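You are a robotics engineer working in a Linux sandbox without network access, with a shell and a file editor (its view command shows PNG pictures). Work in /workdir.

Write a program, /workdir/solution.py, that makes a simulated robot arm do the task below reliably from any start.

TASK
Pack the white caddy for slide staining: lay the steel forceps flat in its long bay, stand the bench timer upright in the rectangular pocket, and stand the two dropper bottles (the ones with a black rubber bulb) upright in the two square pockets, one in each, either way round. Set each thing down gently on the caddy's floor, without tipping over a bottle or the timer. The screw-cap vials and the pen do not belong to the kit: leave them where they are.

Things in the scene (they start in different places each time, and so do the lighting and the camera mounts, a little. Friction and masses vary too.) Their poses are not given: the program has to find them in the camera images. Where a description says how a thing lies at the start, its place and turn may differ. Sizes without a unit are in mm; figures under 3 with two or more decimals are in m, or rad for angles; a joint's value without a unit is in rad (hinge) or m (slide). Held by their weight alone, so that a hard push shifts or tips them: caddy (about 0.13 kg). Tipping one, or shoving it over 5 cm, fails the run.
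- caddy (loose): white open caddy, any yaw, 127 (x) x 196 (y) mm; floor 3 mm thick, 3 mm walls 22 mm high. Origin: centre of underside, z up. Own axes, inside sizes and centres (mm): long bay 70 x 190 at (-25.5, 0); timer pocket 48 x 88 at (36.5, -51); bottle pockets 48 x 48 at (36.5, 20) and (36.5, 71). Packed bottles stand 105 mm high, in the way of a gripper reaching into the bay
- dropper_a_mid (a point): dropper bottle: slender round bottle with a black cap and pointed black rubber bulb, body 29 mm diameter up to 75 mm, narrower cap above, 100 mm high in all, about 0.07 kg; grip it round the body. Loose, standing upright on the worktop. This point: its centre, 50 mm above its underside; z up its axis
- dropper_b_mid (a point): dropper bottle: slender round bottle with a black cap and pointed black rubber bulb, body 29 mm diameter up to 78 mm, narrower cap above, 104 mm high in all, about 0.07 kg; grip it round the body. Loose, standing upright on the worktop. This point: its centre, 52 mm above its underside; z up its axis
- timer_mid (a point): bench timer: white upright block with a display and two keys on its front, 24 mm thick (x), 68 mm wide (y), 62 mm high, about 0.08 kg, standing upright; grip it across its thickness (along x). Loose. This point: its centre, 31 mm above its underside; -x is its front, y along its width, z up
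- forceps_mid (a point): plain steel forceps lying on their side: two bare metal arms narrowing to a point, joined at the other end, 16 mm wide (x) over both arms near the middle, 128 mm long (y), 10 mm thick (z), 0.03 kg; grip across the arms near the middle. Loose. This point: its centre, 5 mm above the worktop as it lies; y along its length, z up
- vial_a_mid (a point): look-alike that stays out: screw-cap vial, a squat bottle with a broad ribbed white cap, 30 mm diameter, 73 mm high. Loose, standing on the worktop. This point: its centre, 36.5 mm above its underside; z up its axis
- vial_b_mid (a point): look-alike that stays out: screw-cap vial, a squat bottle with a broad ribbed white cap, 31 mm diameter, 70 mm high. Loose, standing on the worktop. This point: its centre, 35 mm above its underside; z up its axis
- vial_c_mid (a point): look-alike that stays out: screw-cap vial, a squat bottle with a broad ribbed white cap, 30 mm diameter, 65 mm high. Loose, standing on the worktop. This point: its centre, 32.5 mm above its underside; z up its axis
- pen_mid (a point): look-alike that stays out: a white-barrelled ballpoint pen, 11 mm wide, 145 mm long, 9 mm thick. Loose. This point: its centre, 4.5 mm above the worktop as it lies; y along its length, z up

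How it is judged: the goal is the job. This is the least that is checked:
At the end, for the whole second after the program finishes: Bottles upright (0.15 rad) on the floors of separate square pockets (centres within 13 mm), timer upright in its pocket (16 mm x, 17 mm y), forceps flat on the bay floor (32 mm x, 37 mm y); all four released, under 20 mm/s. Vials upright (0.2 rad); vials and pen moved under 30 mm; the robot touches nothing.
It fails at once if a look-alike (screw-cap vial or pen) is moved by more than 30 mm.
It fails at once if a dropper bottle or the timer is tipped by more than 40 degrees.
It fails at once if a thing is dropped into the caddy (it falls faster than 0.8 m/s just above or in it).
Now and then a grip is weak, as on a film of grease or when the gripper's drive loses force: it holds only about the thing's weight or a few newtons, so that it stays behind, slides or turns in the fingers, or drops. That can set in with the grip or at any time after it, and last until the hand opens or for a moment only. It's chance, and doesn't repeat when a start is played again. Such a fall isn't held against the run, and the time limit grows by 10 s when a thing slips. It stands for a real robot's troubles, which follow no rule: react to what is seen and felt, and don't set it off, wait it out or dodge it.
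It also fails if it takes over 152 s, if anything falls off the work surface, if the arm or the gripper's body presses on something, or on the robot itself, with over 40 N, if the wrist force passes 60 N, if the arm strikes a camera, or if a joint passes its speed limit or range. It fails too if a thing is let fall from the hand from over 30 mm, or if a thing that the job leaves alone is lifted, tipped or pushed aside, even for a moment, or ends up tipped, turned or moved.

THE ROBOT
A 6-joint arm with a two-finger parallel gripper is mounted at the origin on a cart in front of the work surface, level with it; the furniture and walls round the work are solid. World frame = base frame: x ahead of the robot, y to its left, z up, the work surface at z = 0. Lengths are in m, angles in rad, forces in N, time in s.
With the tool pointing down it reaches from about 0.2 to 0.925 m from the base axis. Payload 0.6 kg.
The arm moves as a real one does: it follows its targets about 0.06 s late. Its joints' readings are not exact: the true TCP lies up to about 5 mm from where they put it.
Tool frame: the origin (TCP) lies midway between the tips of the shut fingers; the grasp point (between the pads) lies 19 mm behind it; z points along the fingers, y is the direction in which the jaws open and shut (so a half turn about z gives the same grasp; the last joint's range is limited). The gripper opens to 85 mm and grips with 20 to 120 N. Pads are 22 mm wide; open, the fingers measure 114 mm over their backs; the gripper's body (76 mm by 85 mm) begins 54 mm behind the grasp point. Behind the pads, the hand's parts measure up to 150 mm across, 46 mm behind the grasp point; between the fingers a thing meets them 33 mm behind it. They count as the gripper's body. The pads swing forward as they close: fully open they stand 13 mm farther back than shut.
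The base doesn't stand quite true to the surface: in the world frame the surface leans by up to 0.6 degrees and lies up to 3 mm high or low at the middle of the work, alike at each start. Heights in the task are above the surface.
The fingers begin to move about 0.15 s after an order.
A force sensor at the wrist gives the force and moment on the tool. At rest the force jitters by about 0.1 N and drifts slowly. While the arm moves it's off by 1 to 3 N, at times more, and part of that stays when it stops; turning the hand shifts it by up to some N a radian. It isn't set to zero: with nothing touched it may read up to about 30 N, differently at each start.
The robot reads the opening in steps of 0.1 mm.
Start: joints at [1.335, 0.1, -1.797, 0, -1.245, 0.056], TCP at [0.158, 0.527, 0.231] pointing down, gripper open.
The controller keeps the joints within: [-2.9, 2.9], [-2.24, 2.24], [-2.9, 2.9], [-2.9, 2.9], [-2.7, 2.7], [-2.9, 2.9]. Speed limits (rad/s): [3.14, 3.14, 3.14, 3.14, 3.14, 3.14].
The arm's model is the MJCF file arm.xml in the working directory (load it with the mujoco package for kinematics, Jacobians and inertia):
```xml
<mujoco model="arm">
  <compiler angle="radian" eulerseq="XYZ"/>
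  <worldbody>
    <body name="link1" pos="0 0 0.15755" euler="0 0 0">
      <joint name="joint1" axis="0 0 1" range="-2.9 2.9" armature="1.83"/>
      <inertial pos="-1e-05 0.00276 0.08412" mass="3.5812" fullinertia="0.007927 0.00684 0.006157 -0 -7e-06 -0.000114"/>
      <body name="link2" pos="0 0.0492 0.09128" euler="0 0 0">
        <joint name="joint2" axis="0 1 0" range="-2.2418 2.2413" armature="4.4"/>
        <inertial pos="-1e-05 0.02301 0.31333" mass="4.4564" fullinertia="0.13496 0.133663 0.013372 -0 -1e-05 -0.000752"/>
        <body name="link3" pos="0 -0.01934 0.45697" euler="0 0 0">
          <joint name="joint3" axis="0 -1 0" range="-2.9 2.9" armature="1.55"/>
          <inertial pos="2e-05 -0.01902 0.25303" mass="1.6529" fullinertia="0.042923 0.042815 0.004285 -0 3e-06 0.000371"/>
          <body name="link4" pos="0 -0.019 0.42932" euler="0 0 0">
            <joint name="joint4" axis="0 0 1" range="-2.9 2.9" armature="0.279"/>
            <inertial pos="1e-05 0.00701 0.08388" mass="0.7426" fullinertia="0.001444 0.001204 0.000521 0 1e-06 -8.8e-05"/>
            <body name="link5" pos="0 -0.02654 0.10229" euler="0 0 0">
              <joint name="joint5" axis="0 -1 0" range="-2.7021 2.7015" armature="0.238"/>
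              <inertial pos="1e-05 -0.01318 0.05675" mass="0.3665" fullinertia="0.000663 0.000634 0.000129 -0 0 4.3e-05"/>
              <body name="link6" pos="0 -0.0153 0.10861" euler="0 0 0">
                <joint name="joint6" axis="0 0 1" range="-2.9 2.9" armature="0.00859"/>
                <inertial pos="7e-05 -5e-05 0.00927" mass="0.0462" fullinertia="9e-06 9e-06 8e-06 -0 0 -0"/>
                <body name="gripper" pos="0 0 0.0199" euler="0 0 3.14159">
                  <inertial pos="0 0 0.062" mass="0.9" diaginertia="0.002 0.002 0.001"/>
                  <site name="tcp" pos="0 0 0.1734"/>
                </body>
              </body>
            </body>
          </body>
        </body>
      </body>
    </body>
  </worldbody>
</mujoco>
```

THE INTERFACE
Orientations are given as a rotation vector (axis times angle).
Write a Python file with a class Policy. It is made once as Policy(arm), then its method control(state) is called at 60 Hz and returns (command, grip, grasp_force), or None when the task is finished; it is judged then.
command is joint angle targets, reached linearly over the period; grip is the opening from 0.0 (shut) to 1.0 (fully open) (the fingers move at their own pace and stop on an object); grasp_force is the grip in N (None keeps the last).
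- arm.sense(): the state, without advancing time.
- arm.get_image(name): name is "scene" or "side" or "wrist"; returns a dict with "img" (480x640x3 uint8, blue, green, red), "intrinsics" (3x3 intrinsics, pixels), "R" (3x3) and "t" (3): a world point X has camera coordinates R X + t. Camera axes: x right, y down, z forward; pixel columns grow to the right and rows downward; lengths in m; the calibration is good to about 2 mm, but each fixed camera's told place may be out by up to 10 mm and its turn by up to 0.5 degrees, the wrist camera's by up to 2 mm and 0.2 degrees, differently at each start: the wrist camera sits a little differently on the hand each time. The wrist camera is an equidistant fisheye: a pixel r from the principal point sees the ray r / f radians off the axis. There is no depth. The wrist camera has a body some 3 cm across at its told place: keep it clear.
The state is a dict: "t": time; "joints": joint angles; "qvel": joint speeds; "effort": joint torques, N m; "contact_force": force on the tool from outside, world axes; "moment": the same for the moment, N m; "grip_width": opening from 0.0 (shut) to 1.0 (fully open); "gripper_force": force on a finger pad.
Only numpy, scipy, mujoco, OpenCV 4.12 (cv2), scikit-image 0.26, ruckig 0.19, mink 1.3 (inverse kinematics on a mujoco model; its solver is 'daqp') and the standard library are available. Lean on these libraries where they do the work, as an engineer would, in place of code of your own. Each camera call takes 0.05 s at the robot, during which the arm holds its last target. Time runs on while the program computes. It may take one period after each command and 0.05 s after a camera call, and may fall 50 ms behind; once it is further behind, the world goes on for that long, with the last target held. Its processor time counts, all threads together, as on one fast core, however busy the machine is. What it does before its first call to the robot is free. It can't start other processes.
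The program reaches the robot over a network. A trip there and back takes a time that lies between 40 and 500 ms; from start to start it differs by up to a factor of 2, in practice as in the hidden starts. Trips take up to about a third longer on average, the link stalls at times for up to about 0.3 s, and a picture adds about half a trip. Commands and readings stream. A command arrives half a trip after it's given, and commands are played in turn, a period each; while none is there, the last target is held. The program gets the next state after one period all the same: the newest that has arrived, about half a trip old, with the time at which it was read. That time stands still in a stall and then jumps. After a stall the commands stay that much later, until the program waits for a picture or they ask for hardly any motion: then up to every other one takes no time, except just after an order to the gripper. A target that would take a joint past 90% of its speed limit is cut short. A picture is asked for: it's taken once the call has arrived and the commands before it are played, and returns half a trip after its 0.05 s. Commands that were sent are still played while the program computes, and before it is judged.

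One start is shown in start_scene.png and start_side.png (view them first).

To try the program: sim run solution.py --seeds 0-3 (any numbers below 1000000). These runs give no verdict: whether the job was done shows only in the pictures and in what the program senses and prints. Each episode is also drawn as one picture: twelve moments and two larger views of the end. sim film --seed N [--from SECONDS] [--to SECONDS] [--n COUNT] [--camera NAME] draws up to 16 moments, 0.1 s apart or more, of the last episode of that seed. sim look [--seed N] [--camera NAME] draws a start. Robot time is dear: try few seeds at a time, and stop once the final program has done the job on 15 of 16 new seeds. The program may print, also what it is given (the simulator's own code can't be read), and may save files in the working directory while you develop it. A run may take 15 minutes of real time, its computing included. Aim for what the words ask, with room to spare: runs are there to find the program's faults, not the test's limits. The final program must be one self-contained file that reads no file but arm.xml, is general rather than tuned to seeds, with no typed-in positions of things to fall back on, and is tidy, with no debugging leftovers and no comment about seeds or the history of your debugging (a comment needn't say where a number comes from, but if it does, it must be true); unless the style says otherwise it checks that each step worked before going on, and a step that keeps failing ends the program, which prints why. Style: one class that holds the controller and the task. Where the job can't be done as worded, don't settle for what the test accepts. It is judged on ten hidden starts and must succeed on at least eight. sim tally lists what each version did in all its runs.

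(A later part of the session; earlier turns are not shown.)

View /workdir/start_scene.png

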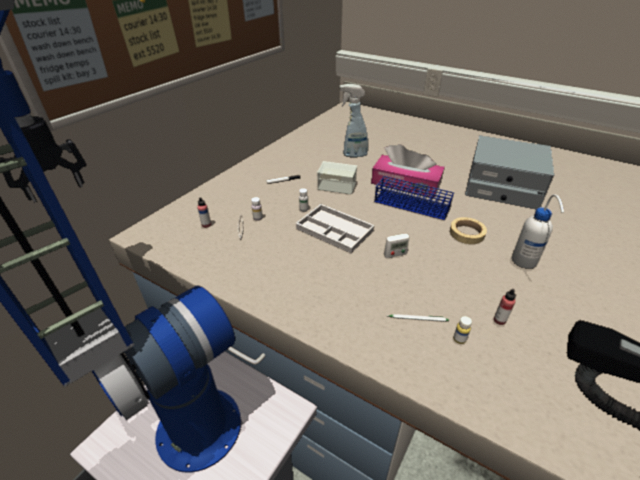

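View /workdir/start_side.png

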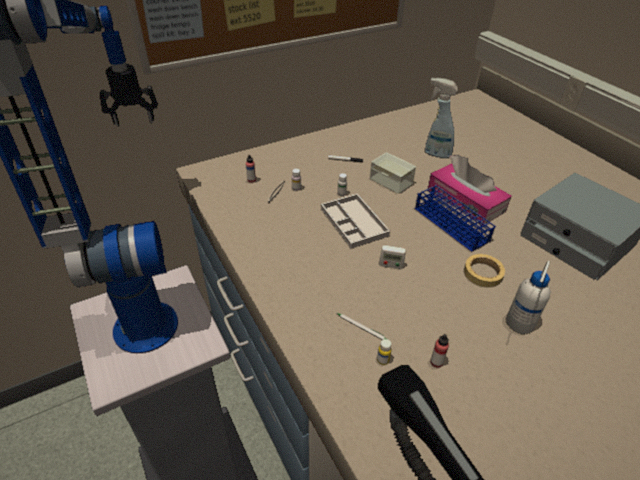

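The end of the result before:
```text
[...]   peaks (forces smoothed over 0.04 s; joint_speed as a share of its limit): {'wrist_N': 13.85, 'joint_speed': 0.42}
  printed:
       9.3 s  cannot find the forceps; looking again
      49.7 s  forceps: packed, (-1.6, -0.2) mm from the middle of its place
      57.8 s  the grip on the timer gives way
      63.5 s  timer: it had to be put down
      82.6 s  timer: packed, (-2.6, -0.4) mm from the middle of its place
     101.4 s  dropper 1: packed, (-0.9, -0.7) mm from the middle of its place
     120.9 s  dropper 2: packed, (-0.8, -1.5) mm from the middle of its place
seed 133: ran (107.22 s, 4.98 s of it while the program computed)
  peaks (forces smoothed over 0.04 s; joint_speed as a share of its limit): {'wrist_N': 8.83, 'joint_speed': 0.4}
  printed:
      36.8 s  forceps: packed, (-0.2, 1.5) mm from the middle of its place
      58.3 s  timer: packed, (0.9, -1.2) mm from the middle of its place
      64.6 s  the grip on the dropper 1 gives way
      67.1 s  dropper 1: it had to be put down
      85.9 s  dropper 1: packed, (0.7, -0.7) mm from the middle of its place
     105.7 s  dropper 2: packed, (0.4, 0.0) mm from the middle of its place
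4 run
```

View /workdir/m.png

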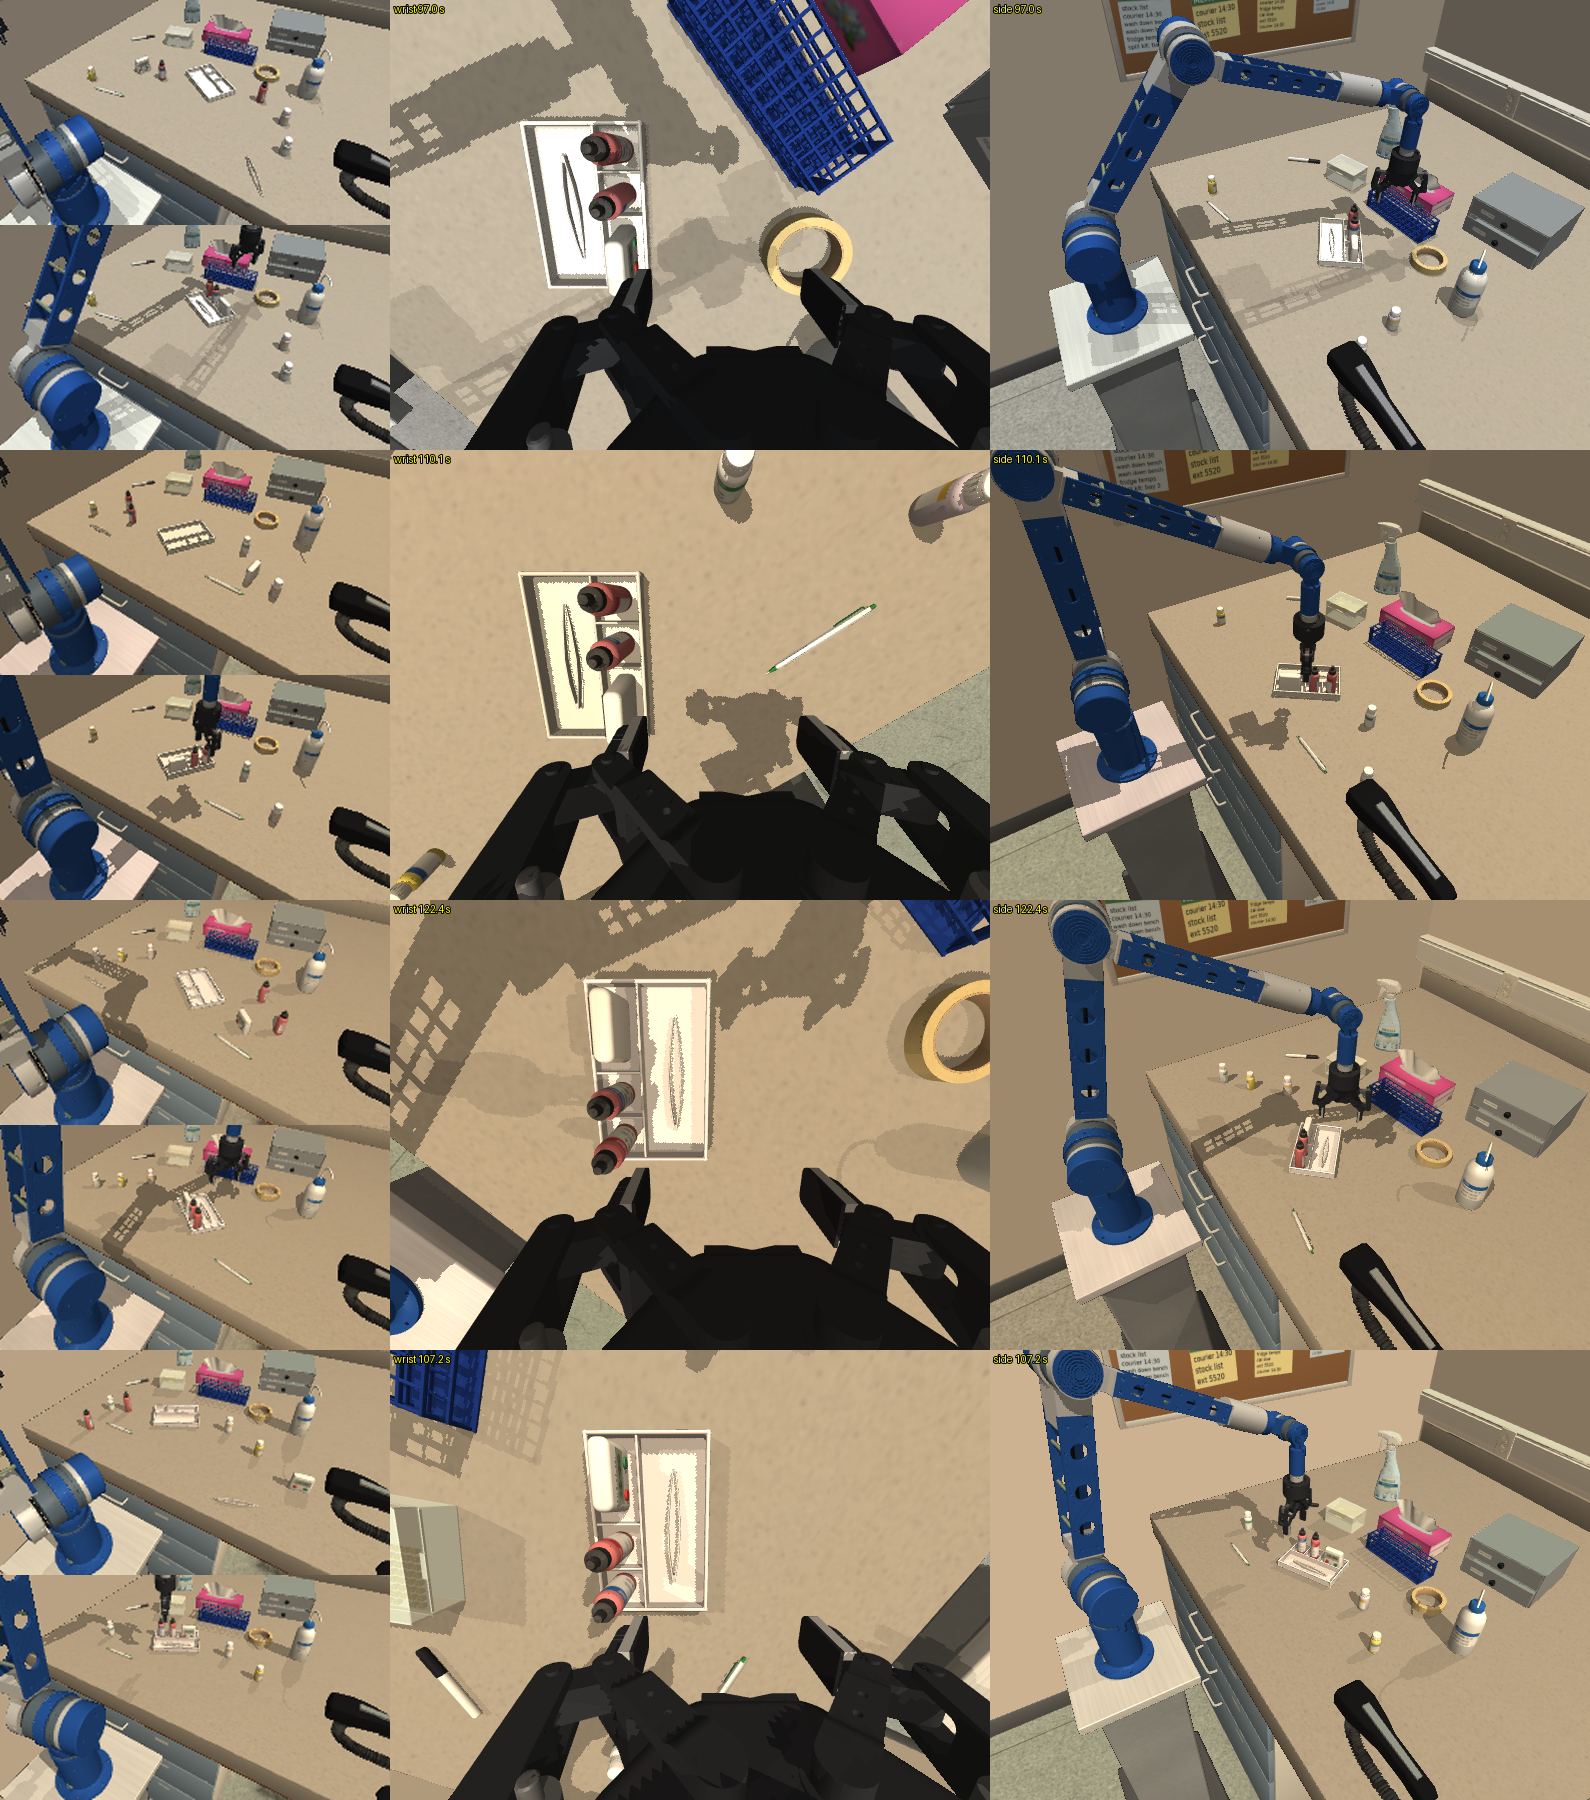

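```bash
cd /workdir && md5sum solution.py && sim tally; cat dev/hook.py; cat dev/t5.py; ls dev/data
```

```bash
cd /workdir && cat solution.py | head -620
```

```bash
cd /workdir && cat solution.py | tail -n +621
```

```text
2ad25c63889b4561829de6623800d3f8  solution.py
versions 1-3: 7 runs
version 4, dev/dbg.py: 1 runs, on seeds 5; peak wrist force 4 N, highest fall 0 mm, largest shift of a thing to be left alone 0 mm
version 5, dev/dbg.py: 4 runs, on seeds 5-8; peak wrist force 9 N, highest fall 0 mm, largest shift of a thing to be left alone 0 mm
version 6, dev/dbg.py: 3 runs, on seeds 7,9-10; peak wrist force 10 N, highest fall 0 mm, largest shift of a thing to be left alone 0 mm
version 7, dev/dbg2.py: 1 runs, on seeds 8; peak wrist force 7 N, highest fall 34 mm, largest shift of a thing to be left alone 24 mm
version 8, dev/dbg2.py: 1 runs, on seeds 11; peak wrist force 9 N, highest fall 68 mm, largest shift of a thing to be left alone 0 mm
version 9, dev/dbg2.py: 1 runs, on seeds 11; peak wrist force 9 N, highest fall 35 mm, largest shift of a thing to be left alone 0 mm
version 10, solution.py: 10 runs, on seeds 100-109; peak wrist force 18 N, highest fall 0 mm, largest shift of a thing to be left alone 0 mm
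version 11, dev/dbg.py: 1 runs, on seeds 106; peak wrist force 3 N, highest fall 0 mm, largest shift of a thing to be left alone 0 mm
version 12, dev/dbg.py: 3 runs, on seeds 104-106; peak wrist force 11 N, highest fall 0 mm, largest shift of a thing to be left alone 0 mm
version 13, solution.py: 10 runs, on seeds 110-119; peak wrist force 15 N, highest fall 0 mm, largest shift of a thing to be left alone 0 mm
version 14, dev/dbg2.py: 1 runs, on seeds 116; peak wrist force 11 N, highest fall 0 mm, largest shift of a thing to be left alone 0 mm
version 15, solution.py as it stands: 4 runs, on seeds 130-133; peak wrist force 14 N, highest fall 0 mm, largest shift of a thing to be left alone 0 mm


import pickle, glob, time as _time
np.set_printoptions(precision=1, suppress=True)
_Base = Policy
_REC = {'img': [], 'log': [], 'fits': []}
_fl = fit_level
def fit_level(kind, views, start, *a, **k):
    T, s = _fl(kind, views, start, *a, **k)
    _REC['fits'].append((kind, len(_REC['img']), len(views), start, T, s))
    if 0: print(f'      fit {kind} {s:.2f} at {T[:3,3]/MM} moved {(T[:3,3]-start[:3,3])/MM} {np.degrees(wrap(heading(T)-heading(start))):.1f}')
    return T, s
_rf = refit
def refit(kind, views, start, *a, **k):
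    T, s = _rf(kind, views, start, *a, **k)
    print(f'      fit {kind} {s:.2f} at {T[:3,3]/MM} moved {(T[:3,3]-start[:3,3])/MM} {np.degrees(wrap(heading(T)-heading(start))):.1f}')
    return T, s
class _Arm:
    def __init__(s, arm, pol): s.a = arm; s.p = pol
    def sense(s): return s.a.sense()
    def get_image(s, n):
        im = s.a.get_image(n); p = s.p
        _REC['img'].append(dict(im, name=n, time=p.state['t'], pose=p.pose.copy(), width=p.width())); return im
class Policy(_Base):
    def __init__(self, arm):
        super().__init__(_Arm(arm, self))
    def control(self, st):
        try: r = super().control(st)
        except Exception:
            import traceback; print(traceback.format_exc()); r = None
        _REC['log'].append(np.r_[st['t'], self.pose, self.opening, st['grip_width'] * .085, st['gripper_force'], st['contact_force'], st['joints'], st['moment']])
        if r is None or st['t'] > 150 + 8:
            n = len(glob.glob('dev/data/run_*')); pickle.dump(_REC, open(f'dev/data/run_{n}.pk', 'wb')); print('saved', n); return None
        return r
    def survey(self):
        yield from super().survey()
        self.report('survey ' + ' '.join(f"{k}{T[:3,3]/MM}" for k, T in [('caddy', self.caddy)] + self.look_alikes + [(t['kind'], t['frame']) for t in self.kit]))
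        print('   scores', [(f[0][:4], round(f[-1], 2)) for f in _REC['fits']])
    def reach(self, thing):
        self.report(f"reach {thing['kind']} room {self.plan_grip(thing)[1]/MM:.0f}")
        return (yield from super().reach(thing))
    def set_down(self, thing, z, held):
        r = yield from super().set_down(thing, z, held)
        self.report(f"landed {r/MM:.1f} held {held/MM:.1f} width {self.width()/MM:.1f} force {self.state['gripper_force']:.1f}")
        return r
    def plan_stand_up(self, thing):
        P = super().plan_stand_up(thing); self.report(f"stand up at {P[3][:3]/MM} {np.degrees(P[3][3:])} {np.degrees(P[6][3:])}"); return P
    def plan_carry(self, thing, goal):
        p = super().plan_carry(thing, goal)
        if p[0, 2] - goal[2] > .1: print('      high carry')
        return p
from t3 import *
import glob,time,solution as S
fits=[]; _f=S.fit_level
def fl(k,*a,**kw):
    r=_f(k,*a,**kw); fits.append((k,round(r[1],2))); return r
S.fit_level=fl
files=[f'dev/data/run_{n}.pk' for n in eval(sys.argv[1])]+(sorted(glob.glob('dev/data/sv_*'))[:3] if len(sys.argv)>2 else [])
for f in files:
    R=pickle.load(open(f,'rb')); I=R['img'][2:9] if 'run' in f else R[2:]
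    p=Policy(None); fits.clear(); t=time.process_time(); p.take_stock([make_view(i) for i in I])
    print(f[9:],round(time.process_time()-t,1),' '.join(f"{k[:4]}{T[:3,3]/MM}" for k, T in [('caddy', p.caddy)] + p.look_alikes + [(t['kind'], t['frame']) for t in p.kit]),p.worktop*1e3)
    print('     ',{k:sorted([s for kk,s in fits if kk==k])[::-1] for k in MODELS})
    if 'run' in f:
        E=[make_view(i) for i in R['img'][9:11]]; C,s=refit('caddy',E,p.caddy); print('      caddy',C[:3,3]/MM,round(s,2),'empty',[round(refit(k,E,C@frame(SLOTS[k][0][0]*MM,SLOTS[k][0][1]*MM,.003),0,PACKED_MODELS)[1],2) for k in SLOTS],end=' ')
        for kind,k,nv,start,T,s in R['fits']:
            if kind=='caddy' and k>11 and nv==2:
                V=[make_view(i) for i in R['img'][k-2:k]]; print([round(_f('caddy',V,C@frame(a,b,0),0,scale=.4)[1],2) for a,b in ((0,0),(.008,0),(0,.008),(0,-.008))],end='')
        print()
cu_1.pk
probe.pk
run_0.pk
run_1.pk
run_10.pk
run_11.pk
run_12.pk
run_13.pk
run_14.pk
run_15.pk
run_2.pk
run_3.pk
run_4.pk
run_5.pk
run_6.pk
run_7.pk
run_8.pk
run_9.pk
sv_0.pk
sv_1.pk
sv_2.pk
sv_3.pk
sv_4.pk
```

```text
"""Packs the slide-staining caddy: forceps, timer and two dropper bottles.

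The wrist camera surveys the worktop, and outline models fitted to several pictures give each thing's
pose. A thing is measured again from close by, gripped from above, carried round the other things,
lowered until the wrist feels the floor, and looked at in its place. When a grip gives way, the thing
is put down or searched for, stood up if it is a fallen bottle, and gripped again.
"""
from collections import deque

import cv2
import mink
import mujoco
import numpy as np
import ruckig
from scipy import ndimage
from scipy.spatial import cKDTree
from scipy.spatial.transform import Rotation

MM = 1e-3
DT = 1 / 60

# The part of the worktop that is searched: x range, y range.
AREA = ((0.29, 0.79), (-0.56, 0.56))
# What the open hand hides of the wrist picture, in pixels.
HAND_OUTLINE = np.array([(0, 480), (80, 360), (160, 350), (205, 295), (258, 295), (262, 385), (300, 410),
                         (460, 410), (460, 292), (510, 292), (560, 340), (640, 345), (640, 480)])
# Layers of a view.
LIGHT, RED_LIGHT, REDNESS, PALENESS, DETAIL = range(5)


# ---------------------------------------------------------------- geometry

def frame(x, y, z, yaw=0.0, pitch=0.0, roll=0.0):
    T = np.eye(4)
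    T[:3, :3] = Rotation.from_euler("ZYX", [yaw, pitch, roll]).as_matrix()
    T[:3, 3] = x, y, z
    return T


def transform(T, points):
    return points @ T[:3, :3].T + T[:3, 3]


def heading(T):
    return np.arctan2(T[1, 0], T[0, 0])


def wrap(angle, period=2 * np.pi):
    return (angle + period / 2) % period - period / 2


def lattice(*axes):
    return np.stack(np.meshgrid(*axes, indexing="ij"), -1)


# ---------------------------------------------------------------- pictures

def project(view, points):
    """Pixel column and row of world points."""
    c = points.astype(np.float32) @ view["R"].T + view["t"]
    x, y, z = c[..., 0], c[..., 1], c[..., 2]
    if view["fisheye"]:
        r = np.sqrt(x * x + y * y) + 1e-9
        k = np.arctan2(r, z) / r
    else:
        k = 1 / z
    K = view["K"]
    return K[0, 0] * k * x + K[0, 2], K[1, 1] * k * y + K[1, 2]


def sample(view, image, points):
    """Values of an image at a 2-D array of world points; 0 outside the picture."""
    return cv2.remap(image, *project(view, points), cv2.INTER_LINEAR)


def make_view(picture, fisheye=True, hidden=HAND_OUTLINE):
    """Turns a picture into layers of log brightness relative to the worktop's own colour."""
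    view = {"R": np.float32(picture["R"]), "t": np.float32(picture["t"]), "fisheye": fisheye,
            "K": np.float32(picture["intrinsics"]), "eye": -picture["R"].T @ picture["t"]}
    clear = np.ones(picture["img"].shape[:2], np.float32)
    if fisheye:
        cv2.fillPoly(clear, [hidden], 0)
    log = np.log(picture["img"].astype(np.float32) + 8)
    worktop = lattice(np.linspace(*AREA[0], 50), np.linspace(*AREA[1], 110), [0.0])[:, :, 0]
    seen = sample(view, clear, worktop) > 0.99
    if seen.any():
        log -= np.median(sample(view, log, worktop)[seen], axis=0)
    blue, green, red = cv2.split(cv2.GaussianBlur(log, (0, 0), 0.6))
    detail = cv2.morphologyEx(blue + green, cv2.MORPH_GRADIENT, np.ones((3, 3), np.uint8))
    view["layers"] = cv2.merge([blue, red, red - green, blue - red, np.clip(detail - 0.1, 0, 0.3)])
    view["clear"] = clear
    return view


def plan_view(views, height, cell):
    """Map of the layers in a level plane: the median over the views, which sheds the arm's shadow
    and blurs whatever is not at that height. Returns the cells' places and the map."""
    cells = lattice(np.arange(*AREA[0], cell), np.arange(*AREA[1], cell), [height])[:, :, 0]
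    stack, count = [], 0
    for view in views:
        u, v = project(view, cells)
        seen = cv2.remap(view["clear"], u, v, cv2.INTER_LINEAR) > 0.99
        layers = cv2.remap(view["layers"], u, v, cv2.INTER_LINEAR)
        layers[~seen] = 9
        stack.append(layers)
        count = count + seen
    stack = np.sort(np.stack(stack, -1), axis=-1)
    middle = [np.take_along_axis(stack, i[..., None, None], -1)[..., 0] for i in ((count - 1) // 2, count // 2)]
    return cells[..., :2], np.where(count[..., None] > 0, (middle[0] + middle[1]) / 2, 0)


# ---------------------------------------------------------------- outline models
# A model lists probes in the thing's own frame (origin at the centre of its underside), as seen from
# an eye. A probe is (point, outward direction, layer, gain, inset, either): from inset gaps inside the
# point to two gaps farther out, the layer should step down (gain above 0), up (below 0) or either way.

def probes(points, outward, layer, gain=1, inset=1, either=False):
    points = np.asarray(points, float) * MM
    traits = np.tile((layer, gain, inset, either), (len(points), 1))
    return np.c_[points, np.broadcast_to(outward, points.shape), traits]


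def edge(a, b, outward, count, layer=LIGHT, gain=1):
    return probes(np.linspace(a, b, count), outward, layer, gain)


def rectangle(half_x, half_y, z, corner, counts):
    x, y = half_x - corner, half_y - corner
    return np.vstack([e for s in (-1, 1) for e in (
        edge((s * half_x, -y, z), (s * half_x, y, z), (s, 0, 0), counts[0]),
        edge((-x, s * half_y, z), (x, s * half_y, z), (0, s, 0), counts[1]))])


def arc(radius, z, angles, layer, gain=1, either=False):
    outward = np.c_[np.cos(angles), np.sin(angles), 0 * angles]
    return probes(outward * radius + (0, 0, z), outward, layer, gain, either=either)


def caddy_model(eye):
    """The rim's outer edge, and the top edges of the dark inner faces that are turned to the eye."""
    parts = [rectangle(63.5, 98, 23, 4, (20, 14))]
    for x, sides in ((-62, (1,)), (11, (-1, 1)), (62, (-1,))):
        parts += [edge((x + 1.5 * s, -88, 23), (x + 1.5 * s, 88, 23), (s, 0, 0), 14)
                  for s in sides if s * (eye[0] / MM - x) > 30]
    for x, y, sides in ((-55, -96.5, (1,)), (18, -5.5, (-1, 1)), (18, 45.5, (-1, 1)), (-55, 96.5, (-1,))):
        parts += [edge((x, y + 1.5 * s, 23), (55, y + 1.5 * s, 23), (0, s, 0), 10)
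                  for s in sides if s * (eye[1] / MM - y) > 30]
    return np.vstack(parts)


def box_outline(eye, half, radius):
    """The outline of a box with rounded edges that stands on z = 0; sizes in mm."""
    core, centre = np.array(half) - radius, np.array([0, 0, half[2]])
    parts = []
    for axis in range(3):
        along, a, b = np.roll(np.eye(3), -axis, 0)
        for sa, sb in ((1, 1), (1, -1), (-1, 1), (-1, -1)):
            middle = centre + core * (sa * a + sb * b)
            normal = np.cross(along, eye / MM - middle)
            normal *= np.sign(normal @ (sa * a + sb * b)) / np.linalg.norm(normal)
            if min(normal @ a * sa, normal @ b * sb) >= 0:
                steps = np.linspace(-1, 1, int(core[axis] / 3) + 4)[:, None]
                parts.append(probes(middle + steps * core * along + radius * normal, normal, LIGHT, 2, either=True))
    return np.vstack(parts)


def timer_edges(eye):
    """The outline, and the rounded edges at which the light top turns into the sides that face the eye."""
    top = rectangle(9, 31.5, 58, 6, (30, 8))
    top = top[top[:, 3:5] @ eye[:2] > 0.03]
    top[:, 3:6] *= 2.5
    return box_outline(eye, (10.8, 32.8, 31), 6.5), top


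def timer_model(eye):
    """On the worktop, its outline also shows by its colour."""
    outline, top = timer_edges(eye)
    return np.vstack([outline, top, probes(outline[:, :3] / MM, 1.5 * outline[:, 3:6], PALENESS, 4)])


def packed_timer_model(eye):
    return np.vstack(timer_edges(eye))


def vial_model(eye):
    return arc(11, 69, np.linspace(0, 2 * np.pi, 20, endpoint=False), LIGHT)


def dropper_model(eye):
    """The black cap on the coloured shoulder, the shoulder's flanks and the rim of the foot."""
    facing = np.arctan2(eye[1], eye[0])
    half = np.linspace(-1.4, 1.4, 12)
    flanks = np.r_[np.linspace(-1.9, -1.2, 5), np.linspace(1.2, 1.9, 5)]
    parts = [arc(10, 77, facing + half, REDNESS, -1), arc(10, 77, facing + half, RED_LIGHT, -1),
             arc(10, 90, facing + np.pi + half, RED_LIGHT, -1), arc(14.3, 67, facing + flanks, REDNESS)]
    if np.hypot(eye[0], eye[1]) > 0.05:
        parts.append(arc(14.3, 1, facing + half[2:-2], RED_LIGHT, -1))
    return np.vstack(parts)


def fallen_dropper_model(eye):
    """The bottle seen from its side: its outline, the rim of the foot and the seam under the cap."""
    facing = np.arctan2(eye[1], eye[0])
    sides = facing + np.array([-1.5, 1.5])
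    parts = [arc(14.3, z, sides, REDNESS) for z in (2, 58, 61, 64, 67)]
    parts += [arc(14.3, z, sides, RED_LIGHT, 2, either=True) for z in range(8, 56, 6)]
    parts += [arc(r, z, sides, RED_LIGHT, -1) for r, z in ((10, 80), (10, 83), (10, 86), (4.5, 93), (4.5, 96))]
    for radius, z, outward, layer in ((14, 0, -1, REDNESS), (10, 77, 1, REDNESS), (10, 77, 1, RED_LIGHT)):
        rim = arc(radius, z, facing + np.linspace(-1, 1, 12), layer)
        rim[:, 3:6] = 0, 0, outward
        parts.append(rim)
    return np.vstack(parts)


def forceps_arm(y):
    """Distance of an arm's middle from the centre line, both in mm."""
    return np.interp(np.abs(y), (0, 30, 45, 64), (7.3, 5.5, 3.8, 1.1))


def forceps_model(eye):
    """The arms' thin bright top edges and, seen from the side, the foot of their dark flanks."""
    y = np.linspace(-62, 62, 22)
    top = np.interp(np.abs(y), (30, 64), (10, 8))
    facing = np.sign(eye[0])
    parts = []
    for side in (-1, 1):
        x = side * forceps_arm(y)
        parts += [probes(np.c_[x, y, top], (s, 0, 0), LIGHT, 2, 0) for s in (-1, 1)]
        if abs(eye[0]) > 0.25 * eye[2] and side == facing:
            parts.append(probes(np.c_[x + facing, y, 10 - top], (facing, 0, 0), LIGHT, -2))
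    return np.vstack(parts)


def packed_forceps_model(eye):
    """On the white floor, only the arms' dark flanks stand out."""
    y = np.linspace(-55, 55, 20)
    facing = np.sign(eye[0])
    return np.vstack([probes(np.c_[side * forceps_arm(y) + 0.7 * facing, y, z + 0 * y], (facing, 0, 0), LIGHT, gain)
                      for side in (-1, 1) for z, gain in ((10, 1.5), (0, -1.5))])


MODELS = {"caddy": caddy_model, "timer": timer_model, "vial": vial_model, "dropper": dropper_model,
          "forceps": forceps_model}
PACKED_MODELS = {"timer": packed_timer_model, "dropper": dropper_model, "forceps": packed_forceps_model}


def fit(model, views, start, shift, turn, pivot=0.0):
    """Cross-entropy search for the pose at which a model's probes best match the views. shift and
    turn give the search's spread along and about the thing's own axes, turning about a point at the
    height pivot. Returns the pose and a score, up to 1."""
    rng = np.random.default_rng(0)
    targets = []
    for view in views:
        P = model(transform(np.linalg.inv(start), view["eye"]))
        seen = sample(view, view["clear"], transform(start, P[None, :, :3]))[0] > 0.99
        if seen.mean() > 0.4:
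            targets.append((np.linalg.norm(view["eye"] - start[:3, 3]), view, P[seen]))
    targets = sorted(targets, key=lambda target: target[0])[:4]
    if not targets:
        return start, 0.0
    centre = np.array([0, 0, pivot])

    def poses(params):
        R = Rotation.from_rotvec(params[:, 3:]).as_matrix()
        return start[:3, :3] @ R, transform(start, params[:, :3] + centre - R @ centre)

    def scores(params, images, gap):
        R, p = poses(params)
        total = []
        for (distance, view, P), image in zip(targets, images):
            step = P[:, 3:6] * gap * distance / view["K"][0, 0]
            ends = np.r_[P[:, :3] - step * P[:, 8:9], P[:, :3] + step * (2 - P[:, 8:9])]
            values = sample(view, image, ends @ R.transpose(0, 2, 1) + p[:, None])
            values = values[:, np.arange(len(ends)), np.tile(P[:, 6].astype(int), 2)]
            match = np.tanh(P[:, 7] * (values[:, :len(P)] - values[:, len(P):]) / 0.35)
            total.append(np.where(P[:, 9] > 0, np.abs(match), match))
        return np.hstack(total).mean(1)

    mean, spread = np.zeros(6), np.r_[shift, turn].astype(float)
    cov = np.diag(spread ** 2)
    for blur, gap, rounds in ((2.0, 3.0, 3), (1.0, 2.0, 3), (0.0, 1.3, 3)):
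        images = [cv2.GaussianBlur(v["layers"], (0, 0), blur) if blur else v["layers"] for _, v, _ in targets]
        for _ in range(rounds):
            params = rng.multivariate_normal(mean, cov, 220)
            best = params[np.argsort(scores(params, images, gap))[-20:]]
            mean = best.mean(0)
            cov = 1.2 * np.cov(best.T) + 0.1 * cov
    finalists = np.vstack([mean, best])
    marks = scores(finalists, images, gap)
    R, p = poses(finalists[[marks.argmax()]])
    T = np.eye(4)
    T[:3, :3], T[:3, 3] = R[0], p[0]
    return T, float(marks.max())


def fit_level(kind, views, start, rise=3 * MM, models=MODELS, scale=1.0):
    """Fits a thing that rests on a level surface, whose height is known to about rise."""
    turn = {"caddy": 0.02, "timer": 0.06, "forceps": 0.03}.get(kind, 0.0)
    shift = np.array([3 * MM, 4.5 * MM if kind == "forceps" else 3 * MM, rise])
    return fit(models[kind], views, start, scale * shift, (0, 0, scale * turn))


def refit(kind, views, start, rise=3 * MM, models=MODELS):
    """Fits a thing that was measured before: it has moved far only if that matches clearly better."""
    near, far = (fit_level(kind, views, start, rise, models, scale) for scale in (0.4, 1.3))
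    return far if far[1] > near[1] + 0.06 else near


# ---------------------------------------------------------------- finding things

def peaks(response, count, apart):
    """Indices of the highest points of a map that lie some cells apart."""
    response = response.copy()
    for _ in range(count):
        i, j = np.unravel_index(response.argmax(), response.shape)
        yield i, j
        cv2.circle(response, (int(j), int(i)), apart, float(response.min()), -1)


def match_shape(places, image, half_width, half_length, turns, count, allowed):
    """Frames at which a map is high inside a shape and low in a ring round it.
    half_width is a function of the place along the shape, in mm; allowed(places) limits the search."""
    cell = (places[1, 0, 0] - places[0, 0, 0]) / MM
    reach = int((np.hypot(half_width(0), half_length) + 14) / cell)
    offsets = lattice(*2 * [np.arange(-reach, reach + 1) * cell])
    image = np.float32(image)
    yaws = np.arange(turns) * np.pi / turns
    responses = []
    for yaw in yaws:
        x, y = np.moveaxis(offsets @ frame(0, 0, 0, yaw)[:2, :2], -1, 0)
        beyond = np.hypot(np.maximum(abs(x) - half_width(y), 0), np.maximum(abs(y) - half_length, 0))
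        inside, ring = beyond < 2.5, (beyond > 6) & (beyond < 13)
        kernel = np.float32(inside / inside.sum() - ring / ring.sum())
        responses.append(cv2.filter2D(image, -1, kernel))
    best = np.argmax(responses, 0)
    response = np.max(responses, 0) * allowed(places)
    return [frame(*places[i], 0, yaws[best[i]]) for i in peaks(response, count, int(40 / cell))]


def paleness(layers):
    """From 0 to 1: how much less yellow than the worktop, which a shadow does not change."""
    return np.clip((layers[..., PALENESS] - 0.03) / 0.06, 0, 1)


def white_map(views, height, cell):
    """Map of white faces; those that look up are lighter and count more."""
    places, layers = plan_view(views, height, cell)
    return places, paleness(layers) * np.clip(layers[..., LIGHT] + 0.5, 0, 0.8)


def ranked(kind, views, starts):
    return sorted((fit_level(kind, views, start) for start in starts), key=lambda found: -found[1])


def find_caddy(views):
    places, layers = plan_view(views, 23 * MM, 3 * MM)
    start, = match_shape(places, paleness(layers), lambda y: 60, 94, 90, 1, lambda places: True)
    fits = ranked("caddy", views, [start, start @ frame(0, 0, 0, np.pi)])
    return ranked("caddy", views, [T @ frame(0, 0, 0, turn) for T, _ in fits for turn in (0, np.pi)])


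def find_timer(views, allowed):
    return ranked("timer", views, match_shape(*white_map(views, 60 * MM, 2.5 * MM), lambda y: 7, 29, 24, 4, allowed))


def find_vials(views, allowed):
    return ranked("vial", views, match_shape(*white_map(views, 69 * MM, 2 * MM), lambda y: 7, 7, 1, 5, allowed))


def find_pen(views, allowed):
    """The pen's frame, if a slim white thing lies on the worktop."""
    places, white = white_map(views, 7 * MM, 2 * MM)
    T, = match_shape(places, white, lambda y: 1, 58, 60, 1, allowed)
    barrel = np.linalg.norm(places - T[:2, 3], axis=-1) < 50 * MM
    return [T] if np.sum(white[barrel] > 0.25) > 80 else []


def find_forceps(views, allowed):
    places, layers = plan_view(views, 7 * MM, 2 * MM)
    return ranked("forceps", views, [T for image in (layers[..., DETAIL], paleness(layers))
                                     for T in match_shape(places, image, forceps_arm, 62, 45, 2, allowed)])


def find_droppers(views):
    places, layers = plan_view(views, 78 * MM, 2 * MM)
    dark = cv2.GaussianBlur(np.clip(-layers[..., RED_LIGHT] - 0.5, 0, 1), (0, 0), 2)
    red = cv2.GaussianBlur(np.clip(layers[..., REDNESS], 0, 1), (0, 0), 5)
    return ranked("dropper", views, [frame(*places[i], 0) for i in peaks(dark * red, 4, 18)])


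def find_fallen_droppers(views, allowed):
    """Fits of bottles that lie on their sides; their x axes point down."""
    places, layers = plan_view(views, 17 * MM, 2.5 * MM)
    bottle = np.max([layers[..., REDNESS], 0.4 * paleness(layers), -layers[..., RED_LIGHT] - 0.8], axis=0)
    starts = [T @ frame(0, 0, 14.5 * MM, turn, np.pi / 2) @ frame(0, 0, -47 * MM) for turn in (np.pi / 2, -np.pi / 2)
              for T in match_shape(places, np.clip(bottle, 0, 0.4), lambda y: 11, 44, 30, 3, allowed)]
    fits = [fit(fallen_dropper_model, views, T, (1 * MM, 3 * MM, 6 * MM), (0.08, 0, 0), 50 * MM) for T in starts]
    return sorted(fits, key=lambda found: -found[1])


def find_overhang(views):
    """Points above the things that look black to both fixed cameras: the head of the desk lamp."""
    cells = lattice(np.arange(0.26, 0.8, 0.01), np.arange(-0.64, 0.64, 0.01), np.arange(0.14, 0.36, 0.01))
    solid = np.ones(cells.shape[:3], bool)
    for view in views:
        black = np.uint8(cv2.blur(view["layers"], (3, 3))[..., [LIGHT, RED_LIGHT]].max(-1) < -0.8)
        black = cv2.morphologyEx(black, cv2.MORPH_OPEN, np.ones((9, 9), np.uint8))
        solid &= sample(view, black, cells.reshape(len(cells), -1, 3)).reshape(solid.shape) > 0
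    labels, _ = ndimage.label(solid)
    return cells[solid & (np.bincount(labels.ravel())[labels] > 100)]


def fit_worktop(sightings):
    """Height and slopes of the worktop from (frame, height error) of things that stand on it."""
    rows = [np.r_[1, T[:2, 3], T[2, 3]] / error for T, error in sightings]
    rows = np.vstack(rows + [(0, 1 / 0.01, 0, 0), (0, 0, 1 / 0.01, 0)])
    return np.linalg.lstsq(rows[:, :3], rows[:, 3], rcond=None)[0]


def within(T, places, half_x, half_y):
    """Whether places (x, y) lie in a rectangle round a frame."""
    local = np.abs((places - T[:2, 3]) @ T[:2, :2])
    return (local[..., 0] < half_x) & (local[..., 1] < half_y)


def over_caddy(caddy, places, margin=0.0):
    return within(caddy, places, 63.5 * MM + margin, 98 * MM + margin)


# ---------------------------------------------------------------- shapes

# Width (x), length (y) and height in mm; the pen with some spare at its ends.
SIZE = {"forceps": (16, 128, 10), "timer": (24, 68, 62), "dropper": (29, 29, 104), "vial": (31, 31, 73),
        "pen": (11, 160, 9)}
# Height of the TCP above a thing's underside as it is gripped.
GRIP_HEIGHT = {"forceps": 1.5 * MM, "timer": 32 * MM, "dropper": 57 * MM}
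# How far from its foot a fallen bottle is gripped.
LEANING_GRIP = 50 * MM
GRIP_FORCE = 35.0
APPROACH_OPENING = {"forceps": 34 * MM, "timer": 44 * MM, "dropper": 52 * MM}
RELEASE_OPENING = {"forceps": 24 * MM, "timer": 38 * MM, "dropper": 44 * MM}
# Places in the caddy (x, y), the middle of the bay first, and how far from them a thing may rest, in mm.
SLOTS = {"forceps": [(-25.5, 0), (-27, -21), (-27, 21)], "timer": [(36.5, -51)], "dropper": [(36.5, 71), (36.5, 20)]}
SLACK = {"forceps": (27, 32), "timer": (12, 11), "dropper": (10, 10)}
FLOOR = 3 * MM
# The least score at which a fit is believed.
SURE = {"caddy": 0.45, "forceps": 0.35, "timer": 0.5, "dropper": 0.5, "vial": 0.6}
SURE_PACKED = {"forceps": 0.28, "timer": 0.56, "dropper": 0.5}
FULL_OPENING = 85 * MM
# The wrist camera's place in the tool's frame.
CAMERA = np.array([72, -19, -142]) * MM
# Height of the TCP at which the hand passes over everything that stands in the mapped area.
HOVER = 0.145
# Height at which things are carried: enough to clear the caddy's walls should they slide or swing down.
CARRY_GAP = {"forceps": 90 * MM, "timer": 54 * MM, "dropper": 50 * MM}
WALL = 22 * MM
TRIES = 4
LOOK_ALIKES = 4
# Troubles after which a thing's place is still known.
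UNDISTURBED = ("the grip is weak", "it had to be put down")


def solid(kind, T):
    """Points that fill a thing's volume."""
    if kind == "caddy":
        walls = [np.linspace((x, -97, 25), (x, 97, 25), 40) for x in (-62, 11, 62)]
        walls += [np.linspace((x, y, 25), (62, y, 25), 26) for x, y in ((-62, -97), (-62, 97), (11, -5.5), (11, 45.5))]
        return transform(T, np.vstack([np.vstack(walls) * (1, 1, part) for part in (0, 0.5, 1)]) * MM)
    width, length, height = SIZE[kind]
    levels = np.linspace(0, height, height // 8 + 2)
    if kind in ("dropper", "vial"):
        turn, z = lattice(np.linspace(0, 2 * np.pi, 16, endpoint=False), levels).reshape(-1, 2).T
        profile = {"dropper": ((78, 79, 92, 104), (14.5, 10, 10, 4)), "vial": ((58, 66), (15.5, 12))}
        radius = np.interp(z, *profile[kind])
        points = np.c_[radius * np.cos(turn), radius * np.sin(turn), z]
    else:
        points = lattice([-width / 2, 0, width / 2], np.linspace(-length / 2, length / 2, length // 6), levels)
    return transform(T, points.reshape(-1, 3) * MM)


def tool_frame(pose):
    """A pose is (x, y, z, yaw, pitch) of the TCP; at pitch 0 the tool points down."""
    return frame(*pose, roll=np.pi)


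def hand_clearance(pose, opening, points):
    """Distance of the hand from points, on its straight way in along the tool's axis."""
    local = transform(np.linalg.inv(tool_frame(pose)), points) / MM
    x, y, z = np.r_[local[np.abs(local[:, :2]).max(1) < 130], [(130, 0, 0)]].T
    half = opening / MM / 2
    # Boxes that are open to the back: centre x, y; half sizes x, y; distance of the front behind the TCP.
    fingers = [(0, 0, 12, half + 15, 0), (0, 0, 20, half + 15, 36), (0, 0, 14, half + 25, 38)]
    links = [(0, 0, 14, half + 33 + k * (33 - half) / 5, 44 + 8 * k) for k in range(6)]
    body_and_camera = [(0, 0, 38, 43, 72), (0, 0, 14, 70, 85), (62, -19, 28, 20, 122)]
    boxes = np.array(fingers + links + body_and_camera)[:, :, None]
    gaps = np.stack([abs(x - boxes[:, 0]) - boxes[:, 2], abs(y - boxes[:, 1]) - boxes[:, 3], z + boxes[:, 4]])
    return (np.linalg.norm(np.maximum(gaps, 0), axis=0) + np.minimum(gaps.max(0), 0)).min() * MM


def overreach(places, margin=0.0):
    """How far places, with a margin round them, stick out of the part of the worktop that is mapped."""
    x, y = places[..., 0], places[..., 1]
    return np.maximum(np.maximum(np.hypot(x, y) - 0.82, abs(y) - 0.62) + margin, 0)


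def pad_setback(opening):
    """How far the fingertips stand behind the TCP: they swing on links some 57 mm long."""
    return 56.9 * MM - np.sqrt((57.1 * MM) ** 2 - (opening / 2 - 4.9 * MM) ** 2)


class Policy:
    """Packs the caddy. Every action is a generator that yields one command per control period."""

    def __init__(self, arm):
        self.arm = arm
        model = mujoco.MjModel.from_xml_path("arm.xml")
        self.commanded = mink.Configuration(model)
        self.scratch = mink.Configuration(model)
        self.tcp_task = mink.FrameTask("tcp", "site", position_cost=1.0, orientation_cost=0.5)
        self.state = None
        self.forces = deque(maxlen=12)
        self.pose = None
        self.opening = FULL_OPENING
        self.caddy = None
        self.worktop = None
        self.overhang = None
        self.look_alikes = []
        self.kit = []
        self.steps = self.run()

    def control(self, state):
        self.state = state
        self.forces.append(np.array(state["contact_force"]))
        try:
            return next(self.steps, None)
        except RuntimeError as reason:
            print(f"Stopped at {state['t']:.1f} s: {reason}")
            return None

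    def report(self, text):
        print(f"{self.state['t']:6.1f} s  {text}")

    # ------------------------------------------------------------ arm and gripper

    def measured_tool(self):
        self.scratch.update(np.asarray(self.state["joints"], float))
        return self.scratch.get_transform_frame_to_world("tcp", "site").as_matrix()

    def width(self):
        return self.state["grip_width"] * FULL_OPENING

    def solve(self, configuration, pose):
        """Brings a configuration of the arm to a nearby pose."""
        self.tcp_task.set_target(mink.SE3.from_matrix(tool_frame(pose)))
        for _ in range(2):
            configuration.integrate_inplace(mink.solve_ik(configuration, [self.tcp_task], DT, "daqp", damping=1e-8), DT)

    def command(self, pose=None):
        if pose is not None:
            self.pose = np.array(pose, float)
            self.solve(self.commanded, self.pose)
        return self.commanded.q.copy(), self.opening / FULL_OPENING, GRIP_FORCE

    def hold(self, seconds):
        for _ in range(round(seconds / DT)):
            yield self.command()

    def settle(self):
        """Waits until the readings show the arm at rest on its target."""
        calm = 0
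        for _ in range(120):
            yield self.command()
            there = np.abs(self.state["joints"] - self.commanded.q).max() < 0.003
            calm = calm + 1 if there and np.abs(self.state["qvel"]).max() < 0.02 else 0
            if calm >= 4:
                return

    def follow(self, path, speed, acceleration, alarm=None):
        """Follows a list of poses, and brakes if alarm() turns true. Returns whether it got through."""
        path = np.asarray(path, float)
        steps = np.diff(path, axis=0)
        turn_rate = 0.8 if path[:, 4].any() else 1.5
        turning = np.linalg.norm(steps[:, 3:], axis=1) * speed / turn_rate
        distance = np.r_[0, np.cumsum(np.hypot(np.linalg.norm(steps[:, :3], axis=1), turning) + 1e-9)]
        planner, now, then = ruckig.Ruckig(1, DT), ruckig.InputParameter(1), ruckig.OutputParameter(1)
        now.target_position = [distance[-1]]
        now.max_velocity, now.max_acceleration, now.max_jerk = [speed], [acceleration], [10 * acceleration]
        alarmed, result = False, ruckig.Result.Working
        while result == ruckig.Result.Working:
            if alarm and not alarmed and alarm():
                alarmed = True
                now.control_interface = ruckig.ControlInterface.Velocity
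                now.max_acceleration, now.max_jerk = [2.0], [40.0]
            result = planner.update(now, then)
            then.pass_to_input(now)
            yield self.command([np.interp(then.new_position[0], distance, column) for column in path.T])
        return not alarmed

    def move(self, pose, speed=0.45, acceleration=1.2, alarm=None):
        return (yield from self.follow([self.pose, pose], speed, acceleration, alarm))

    def at_height(self, z):
        return np.r_[self.pose[:2], z, self.pose[3:]]

    def travel(self, pose):
        """Moves the empty hand to a pose above the things, over the lamp if that is in the way."""
        if self.pose[2] < HOVER - 5 * MM:
            yield from self.move(self.at_height(HOVER), 0.25)
        way = np.linspace(self.pose, pose, 12)[1:-1]
        if len(self.overhang) and min(hand_clearance(p, FULL_OPENING, self.overhang) for p in way) < 10 * MM:
            z = self.overhang[:, 2].max() + 20 * MM
            yield from self.move(self.at_height(z))
            yield from self.move(np.r_[pose[:2], z, pose[3:]])
        yield from self.move(pose)

    def force(self, periods):
        """The wrist force, averaged over the last periods."""
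        return np.mean(list(self.forces)[-periods:], axis=0)

    def bump_alarm(self, limit=7.0):
```

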